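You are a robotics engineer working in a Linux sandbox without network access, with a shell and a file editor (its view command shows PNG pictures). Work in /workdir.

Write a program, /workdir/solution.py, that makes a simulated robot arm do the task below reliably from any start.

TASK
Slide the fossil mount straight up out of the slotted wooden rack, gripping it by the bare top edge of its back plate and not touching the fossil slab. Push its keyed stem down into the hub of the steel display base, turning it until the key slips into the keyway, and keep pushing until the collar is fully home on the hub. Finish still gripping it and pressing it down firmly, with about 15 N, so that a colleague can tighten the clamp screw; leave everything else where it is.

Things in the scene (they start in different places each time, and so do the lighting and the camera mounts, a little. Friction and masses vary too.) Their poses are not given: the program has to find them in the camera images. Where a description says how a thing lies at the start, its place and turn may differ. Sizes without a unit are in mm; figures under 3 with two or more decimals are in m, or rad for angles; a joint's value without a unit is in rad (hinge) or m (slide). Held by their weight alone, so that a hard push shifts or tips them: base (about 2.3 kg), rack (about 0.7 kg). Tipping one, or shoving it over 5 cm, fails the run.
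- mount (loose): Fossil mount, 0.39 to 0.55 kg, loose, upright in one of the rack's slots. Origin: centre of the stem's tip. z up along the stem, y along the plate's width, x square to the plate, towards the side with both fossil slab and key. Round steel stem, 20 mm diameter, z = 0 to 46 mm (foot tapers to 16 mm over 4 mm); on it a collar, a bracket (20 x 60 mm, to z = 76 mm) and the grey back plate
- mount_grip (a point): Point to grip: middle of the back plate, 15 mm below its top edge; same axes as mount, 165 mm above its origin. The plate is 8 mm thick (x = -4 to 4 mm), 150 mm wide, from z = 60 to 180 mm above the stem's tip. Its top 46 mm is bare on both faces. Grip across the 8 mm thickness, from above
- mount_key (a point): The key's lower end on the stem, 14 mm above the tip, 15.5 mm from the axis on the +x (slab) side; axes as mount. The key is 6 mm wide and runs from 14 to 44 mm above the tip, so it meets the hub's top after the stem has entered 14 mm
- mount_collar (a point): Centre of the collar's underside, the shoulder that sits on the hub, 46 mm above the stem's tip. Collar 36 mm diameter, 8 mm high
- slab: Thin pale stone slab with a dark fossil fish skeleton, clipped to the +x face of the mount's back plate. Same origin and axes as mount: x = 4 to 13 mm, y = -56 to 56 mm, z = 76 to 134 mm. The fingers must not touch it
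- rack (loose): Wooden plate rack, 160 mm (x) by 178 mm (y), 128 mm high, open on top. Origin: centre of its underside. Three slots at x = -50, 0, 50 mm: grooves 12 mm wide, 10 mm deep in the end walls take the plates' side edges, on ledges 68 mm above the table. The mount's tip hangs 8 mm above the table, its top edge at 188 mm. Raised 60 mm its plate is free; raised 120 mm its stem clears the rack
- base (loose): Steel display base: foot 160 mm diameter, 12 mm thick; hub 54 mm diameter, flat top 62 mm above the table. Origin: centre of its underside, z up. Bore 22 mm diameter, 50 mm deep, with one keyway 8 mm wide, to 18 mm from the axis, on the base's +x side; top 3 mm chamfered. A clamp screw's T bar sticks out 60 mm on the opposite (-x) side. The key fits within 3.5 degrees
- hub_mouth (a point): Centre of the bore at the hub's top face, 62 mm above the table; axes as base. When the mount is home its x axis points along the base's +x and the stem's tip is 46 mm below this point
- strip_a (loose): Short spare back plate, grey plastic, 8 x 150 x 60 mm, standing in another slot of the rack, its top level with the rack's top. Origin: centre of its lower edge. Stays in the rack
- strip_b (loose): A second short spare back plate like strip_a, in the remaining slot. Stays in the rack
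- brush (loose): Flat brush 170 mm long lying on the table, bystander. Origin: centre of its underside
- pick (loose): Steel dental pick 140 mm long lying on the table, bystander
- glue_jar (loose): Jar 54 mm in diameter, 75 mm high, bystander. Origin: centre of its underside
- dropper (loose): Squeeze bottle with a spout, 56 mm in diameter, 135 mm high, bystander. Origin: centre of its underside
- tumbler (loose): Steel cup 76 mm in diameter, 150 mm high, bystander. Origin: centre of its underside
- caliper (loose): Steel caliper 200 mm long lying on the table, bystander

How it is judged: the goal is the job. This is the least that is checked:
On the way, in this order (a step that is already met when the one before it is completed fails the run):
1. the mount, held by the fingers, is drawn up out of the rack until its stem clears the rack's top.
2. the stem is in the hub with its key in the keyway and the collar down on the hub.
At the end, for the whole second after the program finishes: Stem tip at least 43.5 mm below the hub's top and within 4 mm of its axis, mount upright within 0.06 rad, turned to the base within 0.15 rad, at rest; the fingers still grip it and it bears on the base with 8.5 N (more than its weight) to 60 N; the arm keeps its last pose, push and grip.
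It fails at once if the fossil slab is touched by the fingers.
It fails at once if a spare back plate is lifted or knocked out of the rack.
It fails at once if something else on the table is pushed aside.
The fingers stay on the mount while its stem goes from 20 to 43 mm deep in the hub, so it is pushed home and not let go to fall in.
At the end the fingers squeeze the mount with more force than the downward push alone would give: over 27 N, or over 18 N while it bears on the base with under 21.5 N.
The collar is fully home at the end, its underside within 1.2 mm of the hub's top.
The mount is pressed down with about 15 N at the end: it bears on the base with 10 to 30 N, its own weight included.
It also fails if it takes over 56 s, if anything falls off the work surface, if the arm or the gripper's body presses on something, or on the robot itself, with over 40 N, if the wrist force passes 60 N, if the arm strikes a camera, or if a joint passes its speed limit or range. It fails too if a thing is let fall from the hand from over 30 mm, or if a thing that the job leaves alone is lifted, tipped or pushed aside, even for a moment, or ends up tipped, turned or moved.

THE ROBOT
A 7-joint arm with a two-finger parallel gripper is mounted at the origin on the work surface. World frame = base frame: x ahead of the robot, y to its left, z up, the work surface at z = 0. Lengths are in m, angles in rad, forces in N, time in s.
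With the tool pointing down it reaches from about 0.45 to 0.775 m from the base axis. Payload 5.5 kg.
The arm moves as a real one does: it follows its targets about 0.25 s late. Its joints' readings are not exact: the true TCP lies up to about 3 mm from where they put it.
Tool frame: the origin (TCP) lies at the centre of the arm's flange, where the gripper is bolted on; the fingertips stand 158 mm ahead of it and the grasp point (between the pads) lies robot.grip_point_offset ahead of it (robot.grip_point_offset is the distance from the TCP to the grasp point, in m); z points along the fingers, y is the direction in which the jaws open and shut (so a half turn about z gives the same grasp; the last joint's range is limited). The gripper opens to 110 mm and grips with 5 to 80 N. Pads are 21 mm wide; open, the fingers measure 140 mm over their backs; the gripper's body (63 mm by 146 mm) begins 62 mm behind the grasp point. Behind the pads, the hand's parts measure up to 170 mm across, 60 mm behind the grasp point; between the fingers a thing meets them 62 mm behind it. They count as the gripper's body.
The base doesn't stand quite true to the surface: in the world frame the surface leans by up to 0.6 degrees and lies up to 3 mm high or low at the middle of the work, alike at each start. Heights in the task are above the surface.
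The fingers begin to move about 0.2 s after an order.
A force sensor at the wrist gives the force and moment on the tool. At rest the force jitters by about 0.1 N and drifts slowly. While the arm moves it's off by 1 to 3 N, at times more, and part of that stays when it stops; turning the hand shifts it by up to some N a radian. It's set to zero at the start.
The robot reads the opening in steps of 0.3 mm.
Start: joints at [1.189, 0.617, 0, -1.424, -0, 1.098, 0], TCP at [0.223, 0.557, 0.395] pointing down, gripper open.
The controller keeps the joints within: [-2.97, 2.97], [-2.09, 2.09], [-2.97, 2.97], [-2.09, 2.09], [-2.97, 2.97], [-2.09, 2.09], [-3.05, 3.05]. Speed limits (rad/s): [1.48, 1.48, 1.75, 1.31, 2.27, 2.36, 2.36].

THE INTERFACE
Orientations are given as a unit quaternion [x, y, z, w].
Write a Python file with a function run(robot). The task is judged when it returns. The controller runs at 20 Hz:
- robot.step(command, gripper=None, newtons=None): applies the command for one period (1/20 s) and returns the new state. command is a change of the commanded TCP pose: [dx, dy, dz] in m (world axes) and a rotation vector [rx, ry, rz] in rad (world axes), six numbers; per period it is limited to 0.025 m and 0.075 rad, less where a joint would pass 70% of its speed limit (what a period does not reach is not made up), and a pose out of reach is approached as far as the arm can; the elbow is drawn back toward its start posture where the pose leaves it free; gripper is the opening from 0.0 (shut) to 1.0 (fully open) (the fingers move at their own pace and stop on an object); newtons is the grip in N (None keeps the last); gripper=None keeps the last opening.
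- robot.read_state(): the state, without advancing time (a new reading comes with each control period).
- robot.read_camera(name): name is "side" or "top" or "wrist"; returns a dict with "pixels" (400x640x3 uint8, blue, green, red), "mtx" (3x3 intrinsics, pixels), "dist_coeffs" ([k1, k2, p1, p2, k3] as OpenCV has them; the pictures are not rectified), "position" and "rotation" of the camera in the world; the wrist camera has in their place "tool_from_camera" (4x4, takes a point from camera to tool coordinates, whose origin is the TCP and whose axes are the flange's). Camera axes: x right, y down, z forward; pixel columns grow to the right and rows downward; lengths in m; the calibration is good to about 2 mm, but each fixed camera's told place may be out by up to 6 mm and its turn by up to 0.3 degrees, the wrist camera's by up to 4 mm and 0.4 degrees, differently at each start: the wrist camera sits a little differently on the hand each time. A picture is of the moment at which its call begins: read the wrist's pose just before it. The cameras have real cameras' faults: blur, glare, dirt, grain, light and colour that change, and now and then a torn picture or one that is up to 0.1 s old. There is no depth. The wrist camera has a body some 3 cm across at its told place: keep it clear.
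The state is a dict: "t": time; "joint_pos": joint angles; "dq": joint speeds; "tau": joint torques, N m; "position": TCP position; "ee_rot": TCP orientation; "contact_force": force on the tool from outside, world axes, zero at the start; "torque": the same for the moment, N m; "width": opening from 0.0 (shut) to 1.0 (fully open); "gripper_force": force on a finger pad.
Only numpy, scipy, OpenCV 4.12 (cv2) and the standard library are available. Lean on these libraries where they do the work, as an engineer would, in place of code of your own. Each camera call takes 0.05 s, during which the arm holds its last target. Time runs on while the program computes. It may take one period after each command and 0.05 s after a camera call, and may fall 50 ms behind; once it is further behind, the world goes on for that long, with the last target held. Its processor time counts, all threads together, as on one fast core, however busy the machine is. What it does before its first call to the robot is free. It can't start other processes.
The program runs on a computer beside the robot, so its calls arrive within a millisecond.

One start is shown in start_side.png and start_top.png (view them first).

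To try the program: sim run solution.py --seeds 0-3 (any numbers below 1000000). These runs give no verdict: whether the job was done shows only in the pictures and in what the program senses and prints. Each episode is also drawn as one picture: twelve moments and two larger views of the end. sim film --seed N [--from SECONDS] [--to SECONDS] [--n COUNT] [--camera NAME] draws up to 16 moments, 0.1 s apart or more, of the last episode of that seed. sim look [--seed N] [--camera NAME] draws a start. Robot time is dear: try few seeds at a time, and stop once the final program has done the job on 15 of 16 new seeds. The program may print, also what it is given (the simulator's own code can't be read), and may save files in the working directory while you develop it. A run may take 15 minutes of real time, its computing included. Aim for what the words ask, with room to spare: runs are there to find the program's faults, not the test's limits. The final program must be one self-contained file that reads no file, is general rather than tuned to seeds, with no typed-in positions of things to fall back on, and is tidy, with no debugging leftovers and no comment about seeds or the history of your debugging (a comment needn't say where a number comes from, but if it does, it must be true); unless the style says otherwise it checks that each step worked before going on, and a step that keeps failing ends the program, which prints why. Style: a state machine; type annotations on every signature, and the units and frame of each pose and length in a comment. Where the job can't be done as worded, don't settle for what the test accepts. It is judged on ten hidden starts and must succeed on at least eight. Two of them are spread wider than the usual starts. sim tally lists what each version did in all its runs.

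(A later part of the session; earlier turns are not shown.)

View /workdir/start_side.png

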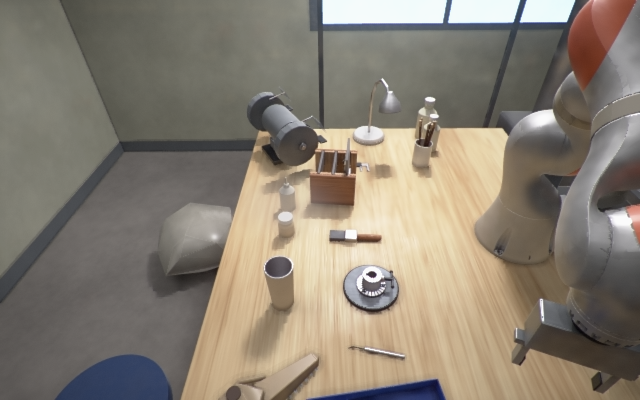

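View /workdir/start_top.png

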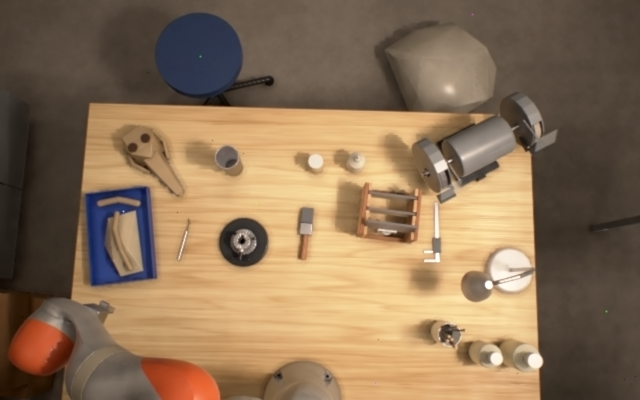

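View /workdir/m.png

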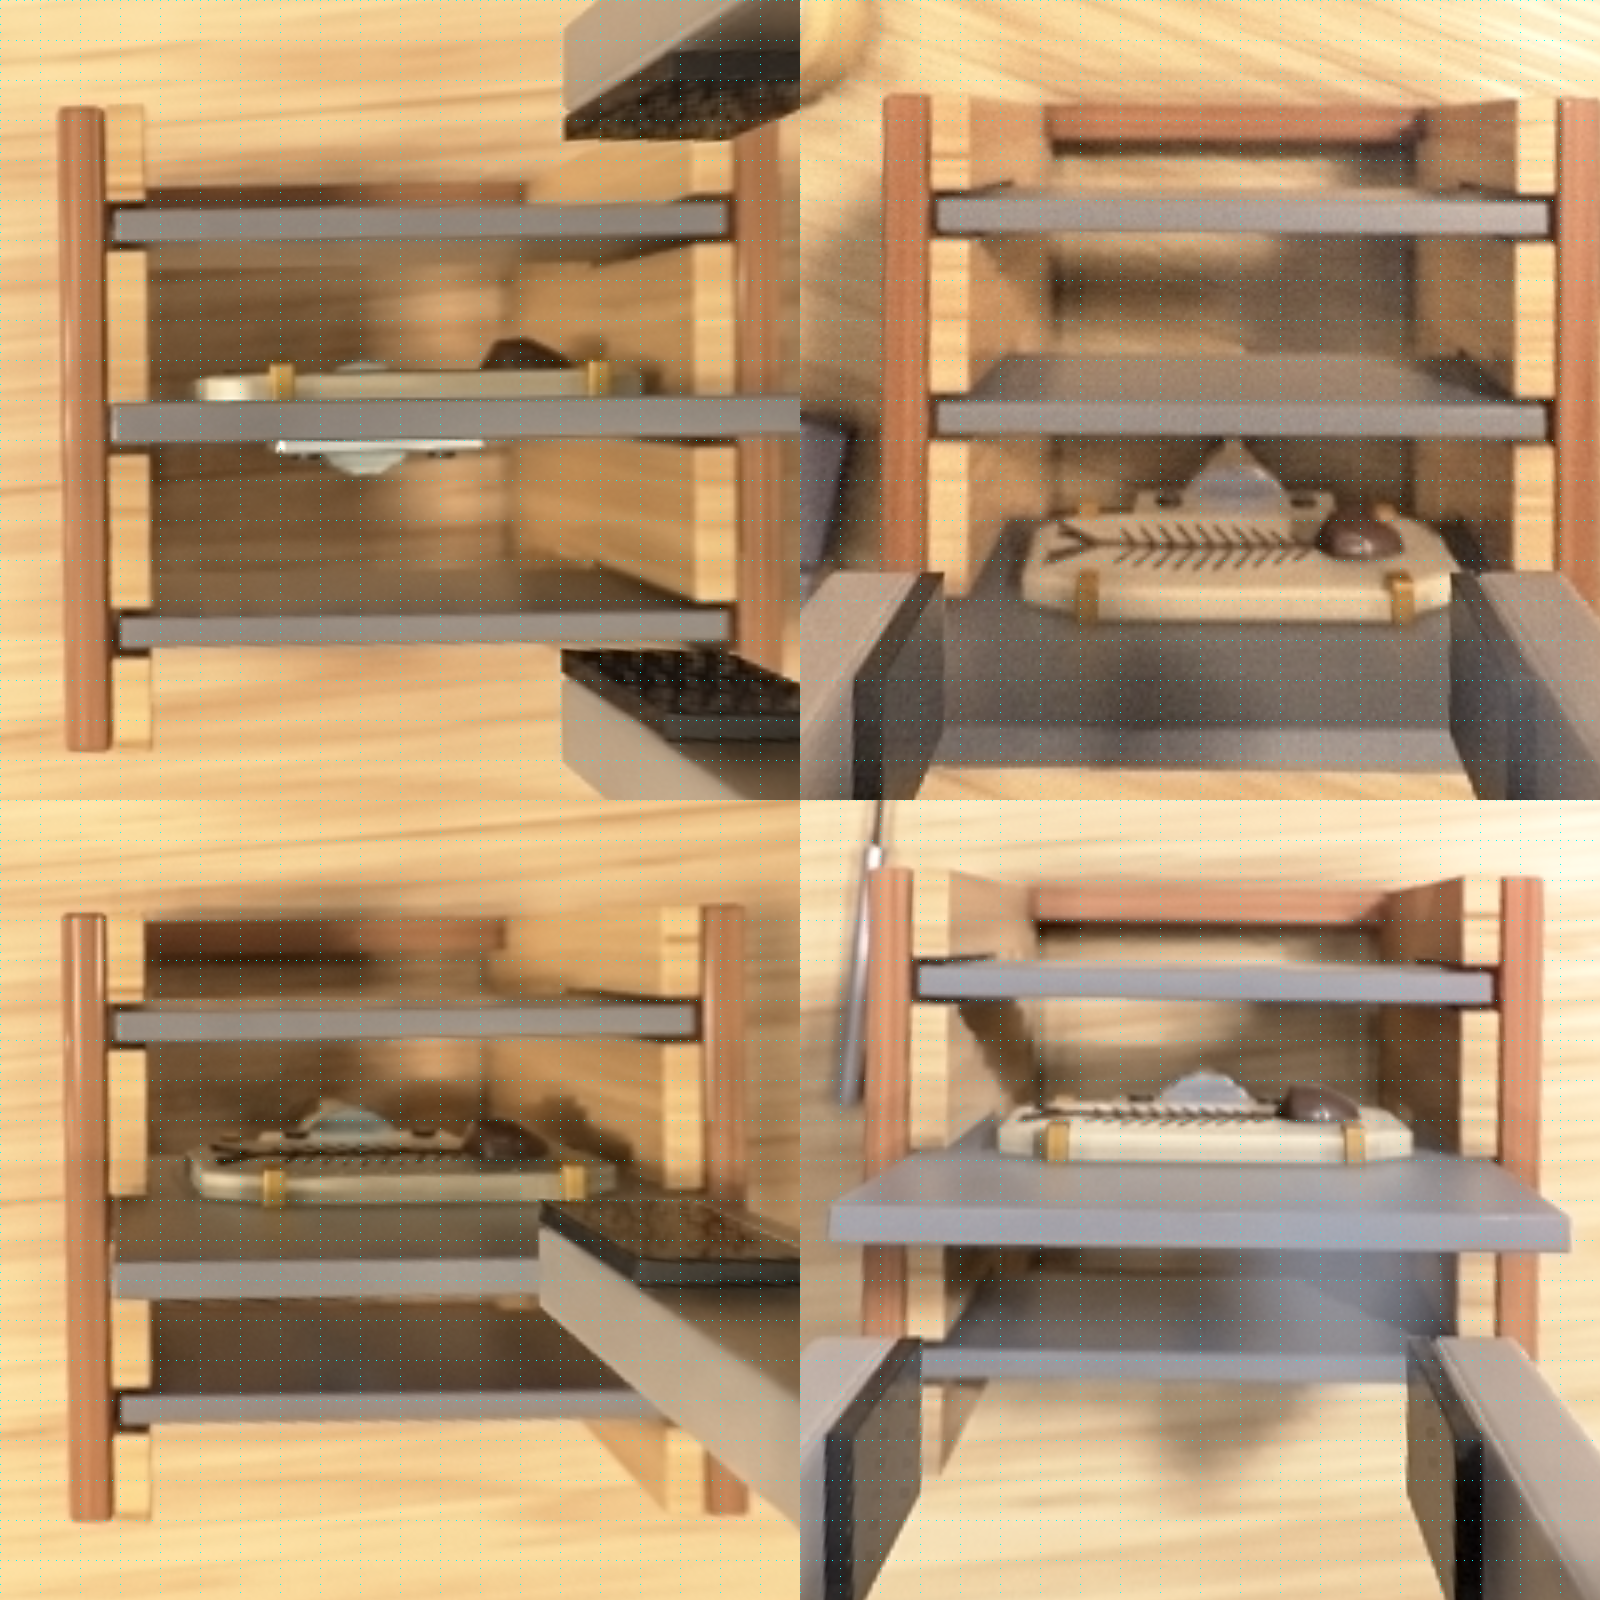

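```bash
cd /workdir; cat > part1.py <<'E'
"""Move the fossil mount from its rack into the display base and hold it pressed home.

Units are m, rad, N and s unless a comment says otherwise. Frames:
  world   the robot's base frame, z up
  tool    origin at the flange (TCP), z along the fingers, y across the jaws
  object  a thing's own frame, as the task describes it
A "place" is [x, y, z, yaw]: the origin of an upright object frame in the world frame (m) and
its turn about the vertical (rad). A "heading" is the world yaw of the tool's x axis (rad)
while the tool points down.
"""
from __future__ import annotations

from dataclasses import dataclass, field, replace
from enum import Enum, auto
from typing import Any, Callable

import cv2
import numpy as np
from scipy.optimize import least_squares
from scipy.spatial.transform import Rotation

Array = np.ndarray
cv2.setNumThreads(1)

# Base: m, base frame.
FOOT_RADIUS, FOOT_TOP = 0.080, 0.012
HUB_RADIUS, HUB_TOP = 0.027, 0.062
MOUTH_RADIUS = 0.0122                          # the bore's dark outline, chamfer included
KEYWAY_HALF_WIDTH, KEYWAY_END = 0.0045, 0.0185  # the keyway's dark outline

# Rack: m, rack frame.
RACK_TOP, RACK_HALF_LENGTH = 0.128, 0.080
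WALL_INNER, WALL_OUTER = 0.077, 0.089
SLOTS = (-0.050, 0.0, 0.050)
TIP_IN_RACK = 0.008                            # height of the hanging mount's tip

# Mount: m, mount frame (origin at the stem's tip).
PLATE_HALF_THICKNESS, PLATE_HALF_WIDTH, PLATE_TOP = 0.004, 0.075, 0.180
SLAB_FACE, SLAB_TOP = 0.013, 0.134
CLIP_SIDES = (0.0355, 0.0405)                  # |y| of the sides of the slab's top clips
GRIP_HEIGHT, KEY_HEIGHT, COLLAR_HEIGHT = 0.165, 0.014, 0.046


class StepFailed(Exception):
    """A step did not work; the message says why."""


# ---------------------------------------------------------------- geometry and cameras

def wrap(angle: float) -> float:
    """The same angle (rad) within -pi..pi."""
    return (angle + np.pi) % (2 * np.pi) - np.pi


def unit(yaw: float) -> Array:
    """The horizontal unit vector at a yaw (rad)."""
    return np.array([np.cos(yaw), np.sin(yaw), 0.0])


def to_world(place: Array, points: Array) -> Array:
    """Points (..., 3) of an object frame at a place, in the world frame (m)."""
    axes = np.array([unit(place[3]), unit(place[3] + np.pi / 2), [0.0, 0.0, 1.0]])
    return points @ axes + place[:3]


def transform(position: Array, rotation: Rotation) -> Array:
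    """The 4x4 matrix of a pose (m)."""
    matrix = np.eye(4)
    matrix[:3, :3], matrix[:3, 3] = rotation.as_matrix(), position
    return matrix


@dataclass(frozen=True)
class View:
    """A picture and the camera that took it."""
    pixels: Array  # float32, blue, green, red
    mtx: Array     # intrinsics, px
    dist: Array    # k1, k2, p1, p2, k3
    pose: Array    # 4x4, world from camera, m

    def corrected(self, error: Array) -> View:
        """This view with the camera shifted (m) and turned (rad) in its own frame."""
        return replace(self, pose=self.pose @ transform(error[:3], Rotation.from_rotvec(error[3:])))

    def project(self, points: Array) -> Array:
        """Pixel (column, row) of world points (..., 3; m).

        cv2.projectPoints always works out a Jacobian too, which is too slow for whole grids.
        """
        local = (points - self.pose[:3, 3]) @ self.pose[:3, :3]
        x, y = local[..., 0] / local[..., 2], local[..., 1] / local[..., 2]
        k1, k2, p1, p2, k3 = self.dist
        r2 = x * x + y * y
        radial = 1 + r2 * (k1 + r2 * (k2 + r2 * k3))
        u = x * radial + 2 * p1 * x * y + p2 * (r2 + 2 * x * x)
        v = y * radial + 2 * p2 * x * y + p1 * (r2 + 2 * y * y)
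        return np.stack([u, v], -1) * np.diag(self.mtx)[:2] + self.mtx[:2, 2]

    def sample(self, pixels: Array) -> Array:
        """The colours at a grid (rows, columns, 2) of pixel positions."""
        return cv2.remap(self.pixels, pixels.astype(np.float32), None, cv2.INTER_LINEAR,
                         borderMode=cv2.BORDER_REPLICATE)


def grid(xs: Array, ys: Array, z: float) -> Array:
    """Points (len(xs), len(ys), 3) on a level plane (m)."""
    x, y = np.meshgrid(xs, ys, indexing="ij")
    return np.dstack([x, y, np.full_like(x, z)])


# ---------------------------------------------------------------- rough search, top camera

CELL = 0.003  # m per cell of the table map; its rows run along world x, its columns along y
TABLE_X, TABLE_Y = np.arange(0.20, 0.95, CELL), np.arange(-0.65, 0.65, CELL)
SEARCH_RADII = (0.38, 0.82)  # m from the robot's axis: its reach and a margin


def table_map(view: View, height: float) -> Array:
    """Log colours of the level plane at a height (m, world)."""
    colours = view.sample(view.project(grid(TABLE_X, TABLE_Y, height)))
    return np.log(cv2.GaussianBlur(colours, (0, 0), 0.8) + 8)


def best_cell(score: Array) -> tuple[int, int]:
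    """The best cell of a table map that the arm can reach."""
    radius = np.hypot(TABLE_X[:, None], TABLE_Y[None, :])
    reachable = (radius > SEARCH_RADII[0]) & (radius < SEARCH_RADII[1])
    return np.unravel_index(np.where(reachable, score, -np.inf).argmax(), score.shape)


def spot_base(view: View) -> Array:
    """The base's rough place (yaw unknown), from the dark disc of its foot."""
    red = table_map(view, FOOT_TOP)[..., 2]
    slope = np.dstack([cv2.Sobel(red, -1, 0, 1), cv2.Sobel(red, -1, 1, 0)]) / 8
    slope /= np.linalg.norm(slope, axis=2, keepdims=True) + 0.03
    span = np.arange(-32, 33) * CELL
    offsets = grid(span, span, 0.0)
    radius = np.linalg.norm(offsets, axis=2) + 1e-9
    ring = np.exp(-0.5 * ((radius - FOOT_RADIUS) / CELL) ** 2)
    score = sum(cv2.filter2D(slope[..., k], -1, ring * offsets[..., k] / radius / ring.sum())
                for k in (0, 1))
    row, column = best_cell(score)
    if score[row, column] < 0.5:
        raise StepFailed("the top camera shows no display base")
    return np.array([TABLE_X[row], TABLE_Y[column], 0.0, 0.0])


def rack_score(grey: Array, red: Array, yaw: float) -> Array:
    """Per table cell, how much it looks like three grey bars between two red-brown walls."""
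    def at(image: Array, x: float, y: float) -> Array:
        """The map as seen from an offset (m, rack frame)."""
        down, right, _ = (x * unit(yaw) + y * unit(yaw + np.pi / 2)) / CELL
        return cv2.warpAffine(image, np.array([[1, 0, right], [0, 1, down]]), image.shape[::-1],
                              flags=cv2.INTER_NEAREST | cv2.WARP_INVERSE_MAP,
                              borderMode=cv2.BORDER_REPLICATE)

    bar = np.tanh((grey - np.maximum(at(grey, 0.018, 0), at(grey, -0.018, 0))) / 0.15)
    bar = sum(at(bar, 0, y) for y in np.linspace(-0.066, 0.066, 12)) / 12
    bar = cv2.dilate(bar, np.ones((3, 3), np.uint8))
    bars = [at(bar, slot, 0) for slot in SLOTS]
    wall = np.tanh((red - np.maximum(at(red, 0, 0.021), at(red, 0, -0.021))) / 0.08)
    wall = sum(at(wall, x, 0) for x in np.linspace(-0.07, 0.07, 8)) / 8
    return (sum(bars) + 2 * np.minimum.reduce(bars) + at(wall, 0, 0.085) + at(wall, 0, -0.085)) / 7


def spot_rack(view: View) -> Array:
    """The rack's rough place; of its two like sides, +x is the one away from the robot."""
    colours = table_map(view, RACK_TOP)
    grey, red = colours[..., 0] - colours[..., 2], colours[..., 2] - colours[..., 1]
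    yaws = np.radians(np.arange(-90, 90, 5))
    scores = np.array([rack_score(grey, red, yaw) for yaw in yaws])
    row, column = best_cell(scores.max(axis=0))
    if scores[:, row, column].max() < 0.2:
        raise StepFailed("the top camera shows no rack")
    x, y, yaw = TABLE_X[row], TABLE_Y[column], yaws[scores[:, row, column].argmax()]
    return np.array([x, y, 0.0, yaw if unit(yaw) @ [x, y, 0] > 0 else wrap(yaw + np.pi)])


# ---------------------------------------------------------------- edge fitting, wrist camera
# An outline is an array (n, 2, 3): the ends of n short edges (m, object frame).

PIXEL_STEP = 0.5  # px between the samples of an edge profile


def line(start: tuple[float, ...], end: tuple[float, ...], piece: float = 0.012) -> Array:
    """A straight outline cut into pieces of about the given length (m)."""
    count = max(1, round(np.linalg.norm(np.subtract(end, start)) / piece))
    return chain(np.linspace(start, end, count + 1))


def chain(points: Array) -> Array:
    """The outline through successive points (m)."""
    return np.stack([points[:-1], points[1:]], axis=1)


def keyhole_outline() -> Array:
    """The rim of the bore and its keyway (base frame)."""
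    w, end, z = KEYWAY_HALF_WIDTH, KEYWAY_END, HUB_TOP
    angles = np.linspace(0.5, 2 * np.pi - 0.5, 25)
    rim = np.array([MOUTH_RADIUS * unit(a) + [0, 0, z] for a in angles])
    return np.vstack([chain(rim),
                      line((MOUTH_RADIUS, -w, z), (end - 0.001, -w, z), 0.0013),
                      line((end, 0.001 - w, z), (end, w - 0.001, z), 0.002),
                      line((end - 0.001, w, z), (MOUTH_RADIUS, w, z), 0.0013)])


def bar_outline(x: float, z: float) -> Array:
    """The top face of a back plate at x and z (m, in the frame of what holds it)."""
    t, w = PLATE_HALF_THICKNESS, PLATE_HALF_WIDTH
    return np.vstack([line((x + s * t, -w, z), (x + s * t, w, z)) for s in (-1, 1)]
                     + [line((x - 0.75 * t, s * w, z), (x + 0.75 * t, s * w, z), 0.002)
                        for s in (-1, 1)])


def rack_outline(mount_slot: float) -> Array:
    """The tops of the rack's walls and plates with the mount in a slot (m, rack frame)."""
    length, z = RACK_HALF_LENGTH, RACK_TOP
    walls = [line((-length, s * y, z), (length, s * y, z), 0.02)
             for s in (-1, 1) for y in (WALL_INNER, WALL_OUTER)]
    ends = [line((x, s * WALL_INNER, z), (x, s * WALL_OUTER, z), 0.004)
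            for s in (-1, 1) for x in (-length, length)]
    bars = [bar_outline(x, TIP_IN_RACK + PLATE_TOP if x == mount_slot else z) for x in SLOTS]
    return np.vstack(walls + ends + bars)


def slab_outline() -> Array:
    """The slab's top front edge and the sides of its clips (mount frame)."""
    front = [line((SLAB_FACE, a, SLAB_TOP), (SLAB_FACE, b, SLAB_TOP), 0.008)
             for a, b in ((-0.034, -0.010), (0.010, 0.034))]
    clips = [line((0.007, s * y, SLAB_TOP), (SLAB_FACE, s * y, SLAB_TOP))
             for s in (-1, 1) for y in CLIP_SIDES]
    return np.vstack(front + clips)


class EdgeScan:
    """Edge strength across each visible piece of an outline, in one wrist picture."""

    def __init__(self, view: View, outline: Array, place: Array, reach: float) -> None:
        """Scans `reach` px to either side of where the outline shows at `place`."""
        ends = view.project(to_world(place, outline))
        column, row = ends.mean(axis=1).T
        # The gripper's body hides the picture's bottom, the open fingers its lower corners.
        seen = (row > 10) & (row < np.where(abs(column - 320) < 100, 295, 230))
        ends = ends[seen]
        along = ends[:, 1] - ends[:, 0]
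        self.view, self.points = view, outline[seen].mean(axis=1)
        self.centres = view.project(to_world(place, self.points))
        self.normals = along[:, ::-1] * [1, -1] / np.linalg.norm(along, axis=1, keepdims=True)
        self.offsets = np.arange(-reach, reach + 1e-6, PIXEL_STEP)
        across = np.arange(-reach - 1, reach + 1 + 1e-6, PIXEL_STEP)
        rays = self.centres[:, None] + across[None, :, None] * self.normals[:, None]
        if not seen.any():
            raise StepFailed("what the wrist camera should see is hidden by the hand")
        colours = sum(view.sample(rays + t * along[:, None]) for t in np.linspace(-0.4, 0.4, 7)) / 7
        span = round(2 / PIXEL_STEP)
        before, after = colours[:, :-span], colours[:, span:]
        change = (after - before) / ((after + before) / 2 + 15)
        self.strength = np.hypot(change.mean(axis=2), 1.5 * (change[..., 0] - change[..., 2]))

    def shifts(self, place: Array) -> Array:
        """How far (px) each piece moves along its normal when the object is at `place`."""
        moved = self.view.project(to_world(place, self.points)) - self.centres
        return (moved * self.normals).sum(axis=1)

    def support(self, shifts: Array) -> Array:
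        """Edge evidence, 0 to 1, for shifts (..., pieces) in px."""
        index = np.rint((shifts - self.offsets[0]) / PIXEL_STEP).astype(int)
        evidence = self.strength / (self.strength + 0.15)
        return evidence[np.arange(len(self.points)), index.clip(0, len(self.offsets) - 1)]

    def peaks(self) -> tuple[Array, Array]:
        """Offset (px) and weight of each piece's strongest edge."""
        peak = self.strength.max(axis=1, keepdims=True)
        near = abs(self.offsets - self.offsets[self.strength.argmax(axis=1)][:, None]) <= 1.5
        mass = near * np.maximum(self.strength - 0.6 * peak, 1e-9)
        return mass @ self.offsets / mass.sum(axis=1), np.tanh(peak[:, 0] / 0.15)


def fit_outline(views: list[View], outline: Array, place: Array, height_slack: float) -> Array:
    """Refine a place that is good to about 2 px; its height may move by about height_slack (m)."""
    start, slack = place, np.array([0.01, 0.01, height_slack, 0.3])
    for reach in (3.5, 2.5, 2.0):
        scans = [EdgeScan(view, outline, place, reach) for view in views]
        found = [scan.peaks() for scan in scans]

        def misfit(step: Array) -> Array:
            """Edge distances (px), then the pull towards the first guess."""
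            moved = start + step * slack
            return np.concatenate([(scan.shifts(moved) - offset) * weight
                                   for scan, (offset, weight) in zip(scans, found)] + [step])

        step = least_squares(misfit, (place - start) / slack, loss="soft_l1", f_scale=0.4,
                             x_scale="jac", max_nfev=8).x
        place = start + step * slack
    return place


def outline_support(views: list[View], outline: Array, place: Array) -> float:
    """Mean edge evidence, 0 to 1, along an outline at a place."""
    scans = [EdgeScan(view, outline, place, 1.0) for view in views]
    return float(np.concatenate([s.support(s.peaks()[0]) for s in scans]).mean())


def find_hub(view: View, rough: Array) -> Array:
    """The base's place as one wrist picture shows it, within 25 mm of a rough place."""
    cell, half, margin = 0.0007, 36, 36  # m, then cells
    span = np.arange(-half - margin, half + margin + 1) * cell
    patch = view.sample(view.project(grid(rough[0] + span, rough[1] + span, rough[2] + HUB_TOP)))
    patch = patch.mean(axis=2)
    local = grid(span[margin:-margin], span[margin:-margin], 0.0)
    radius = np.linalg.norm(local, axis=2)

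    def match(yaw: float) -> tuple[float, Array]:
        """Best correlation with a dark keyhole in a bright disc at a yaw, and its place."""
        x, y = local @ unit(yaw), local @ unit(yaw + np.pi / 2)
        dark = (radius < MOUTH_RADIUS) | ((x > 0) & (x < KEYWAY_END) & (abs(y) < KEYWAY_HALF_WIDTH))
        face = radius < HUB_RADIUS - 0.002
        template = np.where(face, ~dark, (~dark)[face].mean()).astype(np.float32)
        _, score, _, (column, row) = cv2.minMaxLoc(
            cv2.matchTemplate(patch, template, cv2.TM_CCOEFF_NORMED))
        return score, np.array([rough[0] + (row - margin) * cell,
                                rough[1] + (column - margin) * cell, rough[2], yaw])

    score, place = max((match(yaw) for yaw in np.radians(np.arange(-180, 180, 6))),
                       key=lambda result: result[0])
    if score < 0.35:
        raise StepFailed("the wrist camera shows no keyhole in the hub")
    return fit_outline([view], keyhole_outline(), place, 1e-5)


def triangulate_hub(views: list[View], places: list[Array]) -> tuple[Array, Array]:
    """The base's place, and the wrist camera's mounting error (see View.corrected).

    The hub stands still while the hand shifts and turns, so whatever makes the single
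    pictures disagree is the camera's error.
    """
    mouth = np.array([0.0, 0.0, HUB_TOP])
    seen = [view.project(to_world(place, mouth)) for view, place in zip(views, places)]
    yaws = np.unwrap([place[3] for place in places])
    guess = np.r_[np.mean(places, axis=0)[:3], np.median(yaws)]
    # Expected size of the unknowns: camera shift (m) and turn (rad), then base shift (m).
    spread = np.array([0.0025] * 3 + [0.004] * 3 + [0.02, 0.02, 0.004])
    pixel_noise = 0.4

    def misfit(scaled: Array) -> Array:
        """Picture errors, then the unknowns, each over its expected size."""
        values = scaled * spread
        point = guess[:3] + values[6:] + mouth
        return np.concatenate([(view.corrected(values[:6]).project(point) - pixel) / pixel_noise
                               for view, pixel in zip(views, seen)] + [scaled])

    fit = least_squares(misfit, np.zeros(9))
    if abs(fit.fun[:-9]).max() * pixel_noise > 2.0 or np.ptp(yaws) > 0.2:
        raise StepFailed("the pictures of the hub disagree")
    values = fit.x * spread
    return guess + np.r_[values[6:], 0.0], values[:6]


def find_rack(views: list[View], rough: Array) -> tuple[Array, float]:
    """The rack's place, within 15 mm of a rough one, and the mount's slot (m, rack frame)."""
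    shifts, turns = np.arange(-0.015, 0.0151, 0.001), np.radians(np.arange(-7, 7.1, 1.0))
    steps = np.stack(np.meshgrid(shifts, shifts, [0.0], turns), -1).reshape(-1, 4)
    results = []
    for slot in SLOTS:
        outline, score = rack_outline(slot), np.zeros(len(steps))
        for view in views:
            scan = EdgeScan(view, outline, rough, 45.0)
            slopes = np.array([scan.shifts(rough + 1e-3 * axis) / 1e-3 for axis in np.eye(4)])
            score += scan.support(steps @ slopes).mean(axis=1)
        place = fit_outline(views, outline, rough + steps[score.argmax()], 0.003)
        results.append((outline_support(views, outline, place), slot, place))
    support, slot, place = max(results, key=lambda result: result[0])
    DBG('rack', np.round([r[0] for r in results], 3))
    if support < 0.3:
        raise StepFailed("the wrist camera shows no rack")
    return place, slot


def find_mount(views: list[View], rack: Array, slot: float) -> Array:
    """The mount's place in a slot (m, rack frame); its yaw may be half a turn out."""
    outline = bar_outline(0.0, PLATE_TOP)
    seated = np.r_[to_world(rack, np.array([slot, 0.0, TIP_IN_RACK])), rack[3]]
    place = fit_outline(views, outline, seated, 0.0005)
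    DBG('mount', np.round((place-seated)[:3]@np.array([unit(rack[3]),unit(rack[3]+np.pi/2),[0,0,1]]).T*1000,2), round(np.degrees(place[3]-seated[3]),2), outline_support(views, outline, place))
    if outline_support(views, outline, place) < 0.3:
        raise StepFailed("the mount's top edge is not where its slot is")
    return place


def slab_evidence(views: list[View], mount: Array) -> float:
    """Above 0 if the slab is on the +x side of a mount's place, below 0 if on the other."""
    turned = mount + [0.0, 0.0, 0.0, np.pi]
    return (outline_support(views, slab_outline(), mount)
            - outline_support(views, slab_outline(), turned))
E
cat > t1.py <<'E'
import pickle,glob,time
exec(open('part1.py').read())
def DBG(*a): print('  ',*a)
np.set_printoptions(precision=2,suppress=True,linewidth=150)
def wv(st,c): return View(c['pixels'].astype('f4'),c['mtx'],c['dist_coeffs'],transform(st['position'],Rotation.from_quat(st['ee_rot']))@c['tool_from_camera'])
for f in sorted(glob.glob('d/w_*.pkl')):
    o=pickle.load(open(f,'rb'));c=o['top']
    tv=View(c['pixels'].astype('f4'),c['mtx'],c['dist_coeffs'],transform(c['position'],Rotation.from_quat(c['rotation'])))
    t=time.process_time();b=spot_base(tv);r=spot_rack(tv);t1=time.process_time()
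    V=[wv(st,c) for _,st,c in o['v']]
    P=[find_hub(v,b) for v in V[:4]];t2=time.process_time()
    print(np.array([np.r_[(p-b)[:2]*1000,np.degrees(p[3])] for p in P]).ravel())
    B,e=triangulate_hub(V[:4],P);B2,e2=triangulate_hub(V[:3],P[:3])
    print('  base',(B-b)[:3]*1000,(B2-b)[:3]*1000,e*1000,'res',np.array([v.corrected(e).project(to_world(B,np.array([0,0,HUB_TOP])))-v.project(to_world(p,np.array([0,0,HUB_TOP]))) for v,p in zip(V,P)]).ravel())
    W=[v.corrected(e) for v in V[4:]]
    for idx in ([1],[1,2],[1,0],[0,1,2,3,4]):
        t3=time.process_time();vs=[W[i] for i in idx]
        Rk,s=find_rack(vs,r);M=find_mount(vs,Rk,s)
        print('  ',idx,s,(Rk-r)*[1000,1000,1000,57.3],(M-r)*[1000,1000,1000,57.3],round(time.process_time()-t3,2))
    print('  slab',np.array([slab_evidence([w],M) for w in W]),t1-t,t2-t1)
E
python3 t1.py
```

```text
[ -1.47  -3.12 -37.05  -1.64  -3.6  -38.11  -3.35  -5.42 -40.02  -5.42  -3.52 -39.85]
  base [-3.45 -3.51  1.01] [-3.39 -3.59  1.14] [-1.63  0.04  0.42 -1.24 -1.09 -0.  ] res [-0.01  0.12  0.06 -0.15 -0.01  0.13 -0.07 -0.06]
   rack [0.53 0.58 0.49]
   mount [2.84 0.44 0.21] -0.3 0.6959869861602783
   [1] 0.0 [-6.15 -5.38  2.16  0.82] [-3.29 -5.15 10.38  0.51] 1.57
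   rack [0.6  0.63 0.56]
   mount [ 2.89 -0.08  0.06] -0.07 0.7058927416801453
   [1, 2] 0.0 [-6.08 -4.39  2.67  0.67] [-3.2  -4.69 10.73  0.6 ] 1.66
   rack [0.58 0.62 0.55]
   mount [ 3.16  0.51 -0.03] -0.14 0.7154861092567444
   [1, 0] 0.0 [-6.48 -5.37  2.63  0.74] [-3.29 -5.09 10.6   0.59] 1.81
   rack [0.59 0.64 0.56]
   mount [3.15 0.56 0.72] -0.17 0.711646556854248
   [0, 1, 2, 3, 4] 0.0 [-6.33 -4.33  2.85  0.63] [-3.14 -4.01 11.57  0.46] 2.82
  slab [ 0.09  0.14  0.21  0.26 -0.07] 0.7345150809999998 1.696276187
[  7.92  -5.58 -29.23   7.42  -5.41 -29.48   3.4   -4.33 -29.7    4.66  -0.01 -30.69]
  base [ 6.05 -2.76  0.84] [ 5.97 -2.83  0.68] [-0.96 -1.94 -0.18  1.7  -2.13 -0.39] res [-0.16 -0.06  0.19  0.09 -0.14  0.02  0.05 -0.1 ]
   rack [0.49 0.6  0.49]
   mount [ 2.48  0.35 -0.3 ] -0.09 0.6916807293891907
   [1] 0.0 [10.9   3.06 -1.37 -0.61] [13.01  1.71  6.33 -0.69] 1.07
   rack [0.52 0.63 0.52]
   mount [ 2.62  0.09 -0.35] -0.13 0.6811994910240173
   [1, 2] 0.0 [10.88  3.1  -0.99 -0.71] [12.93  1.46  6.67 -0.84] 1.09
   rack [0.53 0.62 0.51]
   mount [ 2.87 -0.19  0.05] 0.1 0.6853892207145691
   [1, 0] 0.0 [10.87  3.19 -1.12 -0.67] [12.93  1.17  6.94 -0.57] 1.32
   rack [0.54 0.64 0.56]
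   mount [ 2.92 -0.42  0.71] -0.04 0.6707261204719543
   [0, 1, 2, 3, 4] 0.0 [10.89  3.15 -1.05 -0.72] [12.83  0.92  7.66 -0.76] 2.64
  slab [0.08 0.48 0.01 0.58 0.  ] 0.5777124240000013 1.5629859149999987
[ -1.4   -5.65 -29.29  -1.07  -5.64 -29.66   0.83  -5.64 -31.19   0.85  -6.7  -32.99]
  base [-0.05 -6.31 -0.31] [-0.15 -6.63 -0.47] [ 0.32  0.44 -0.01 -0.39  2.42  0.58] res [ 0.22  0.01  0.18  0.01 -0.34  0.32  0.02 -0.33]
   rack [0.53 0.58 0.52]
   mount [ 2.92  0.31 -0.11] -0.56 0.6890981197357178
   [1] 0.0 [-0.7  -8.54  4.38 -1.82] [ 2.22 -8.33 12.27 -2.38] 1.08
   rack [0.57 0.64 0.51]
   mount [ 2.63  0.42 -2.26] 0.44 0.693070113658905
   [1, 2] 0.0 [-1.41 -7.82  4.39 -2.31] [ 1.23 -7.51 10.13 -1.87] 1.82
   rack [0.55 0.62 0.5 ]
   mount [ 1.93 -0.27 -3.73] -0.46 0.6827727556228638
   [1, 0] 0.0 [-1.08 -9.49  4.26 -1.87] [ 0.83 -9.82  8.53 -2.33] 1.96
   rack [0.57 0.64 0.55]
   mount [3.17 0.76 0.2 ] 0.09 0.6698058247566223
   [0, 1, 2, 3, 4] 0.0 [-2.1  -7.8   4.19 -2.33] [ 1.09 -7.17 12.39 -2.24] 4.11
  slab [-0.13  0.43  0.15  0.56 -0.11] 0.4803020420000017 1.6129460539999982
[-0.1  -6.86 29.61  0.24 -7.03 29.33  1.09 -1.17 27.8   6.55 -1.87 26.42]
  base [ 3.43 -4.38  1.27] [ 3.53 -4.49  1.49] [ 2.54 -1.74  0.05  1.18  2.58  0.25] res [ 0.1  -0.01  0.01 -0.16  0.08  0.2  -0.11 -0.07]
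   rack [0.51 0.52 0.66]
   mount [0.57 0.12 0.05] 0.19 0.7141774892807007
   [1] 0.05 [ 3.9   0.24 -1.88  1.22] [ 53.04 -11.68   6.16   1.42] 1.08
   rack [0.53 0.54 0.67]
   mount [0.69 0.13 0.  ] 0.18 0.6630330085754395
   [1, 2] 0.05 [ 3.8   0.57 -1.93  1.09] [ 53.04 -11.5    6.08   1.27] 1.13
   rack [0.55 0.55 0.68]
   mount [0.89 0.15 0.14] -0.1 0.6585906147956848
   [1, 0] 0.05 [ 3.44  0.13 -2.41  1.36] [ 52.92 -11.73   5.73   1.25] 1.18
   rack [0.56 0.57 0.69]
   mount [0.8  0.09 0.52] 0.14 0.6509222388267517
   [0, 1, 2, 3, 4] 0.05 [ 3.49  0.59 -2.08  1.18] [ 52.84 -11.46   6.44   1.32] 2.49
  slab [-0.15  0.52  0.14  0.43 -0.03] 0.41438412199999775 1.6244141710000015
[ 6.98 -6.25 18.65  7.18 -6.34 18.3   5.17 -5.3  18.41  6.13 -2.98 14.95]
  base [ 6.63 -4.65  0.91] [ 6.62 -4.8   0.89] [-0.73 -1.12  0.07  0.68  0.84  0.36] res [ 0.12  0.    0.03 -0.03 -0.11  0.15 -0.02 -0.14]
   rack [0.62 0.47 0.46]
   mount [ 0.99 -0.02 -0.  ] 4.71 0.43534961342811584
   [1] -0.05 [-0.04 -9.93  3.54 -0.39] [-46.21 -26.4   11.54   4.32] 1.09
   rack [0.65 0.56 0.54]
   mount [ 3.97  0.73 10.93] -2.31 0.5622280836105347
   [1, 2] -0.05 [-0.37 -9.81  2.72 -0.4 ] [-43.98 -24.56  21.65  -2.71] 1.48
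   rack [0.63 0.56 0.54]
   mount [ 2.98  0.61 -0.3 ] 0.42 0.5468380451202393
   [1, 0] -0.05 [  0.   -10.29   2.8   -0.37] [-44.49 -25.51  10.5    0.05] 1.82
   rack [0.64 0.57 0.56]
   mount [ 3.27  0.7  -0.19] 0.07 0.6074622869491577
   [0, 1, 2, 3, 4] -0.05 [-0.39 -9.9   2.6  -0.38] [-44.64 -24.93  10.41  -0.31] 3.3
  slab [0.56 0.36 0.49 0.34 0.01] 0.4228037580000006 1.6379814510000017
[ -0.87  -8.67 -12.03  -0.68  -8.47 -12.23   2.37  -3.25 -13.01   7.96  -5.67 -14.49]
  base [ 3.66 -7.19  0.43] [ 3.45 -7.38  0.04] [ 3.49 -0.96 -0.08  1.01  2.87  0.16] res [ 0.06 -0.05  0.21  0.16 -0.33  0.11  0.15 -0.24]
   rack [0.47 0.51 0.46]
   mount [ 3.55  0.23 -0.05] 0.05 0.5714406967163086
   [1] 0.0 [ 3.09 -5.02  1.08 -0.75] [ 6.65 -5.16  9.03 -0.7 ] 0.64
   rack [0.51 0.56 0.47]
   mount [ 2.4   1.12 -3.73] -0.02 0.5925211310386658
   [1, 2] 0.0 [ 2.57 -4.3   0.63 -0.73] [ 5.07 -3.43  4.9  -0.76] 1.21
   rack [0.52 0.56 0.5 ]
   mount [-1.49  0.07  2.95] -1.0 0.42724326252937317
   [1, 0] 0.0 [ 1.86 -6.02  0.46 -0.54] [ 0.38 -5.81 11.41 -1.54] 1.37
   rack [0.52 0.58 0.5 ]
   mount [1.38 1.12 1.06] -2.38 0.49695953726768494
   [0, 1, 2, 3, 4] 0.0 [ 1.59 -3.97  1.02 -0.89] [ 3.08 -3.   10.09 -3.27] 2.52
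  slab [0.09 0.09 0.18 0.35 0.15] 0.40241588499999636 1.583119627000002
```

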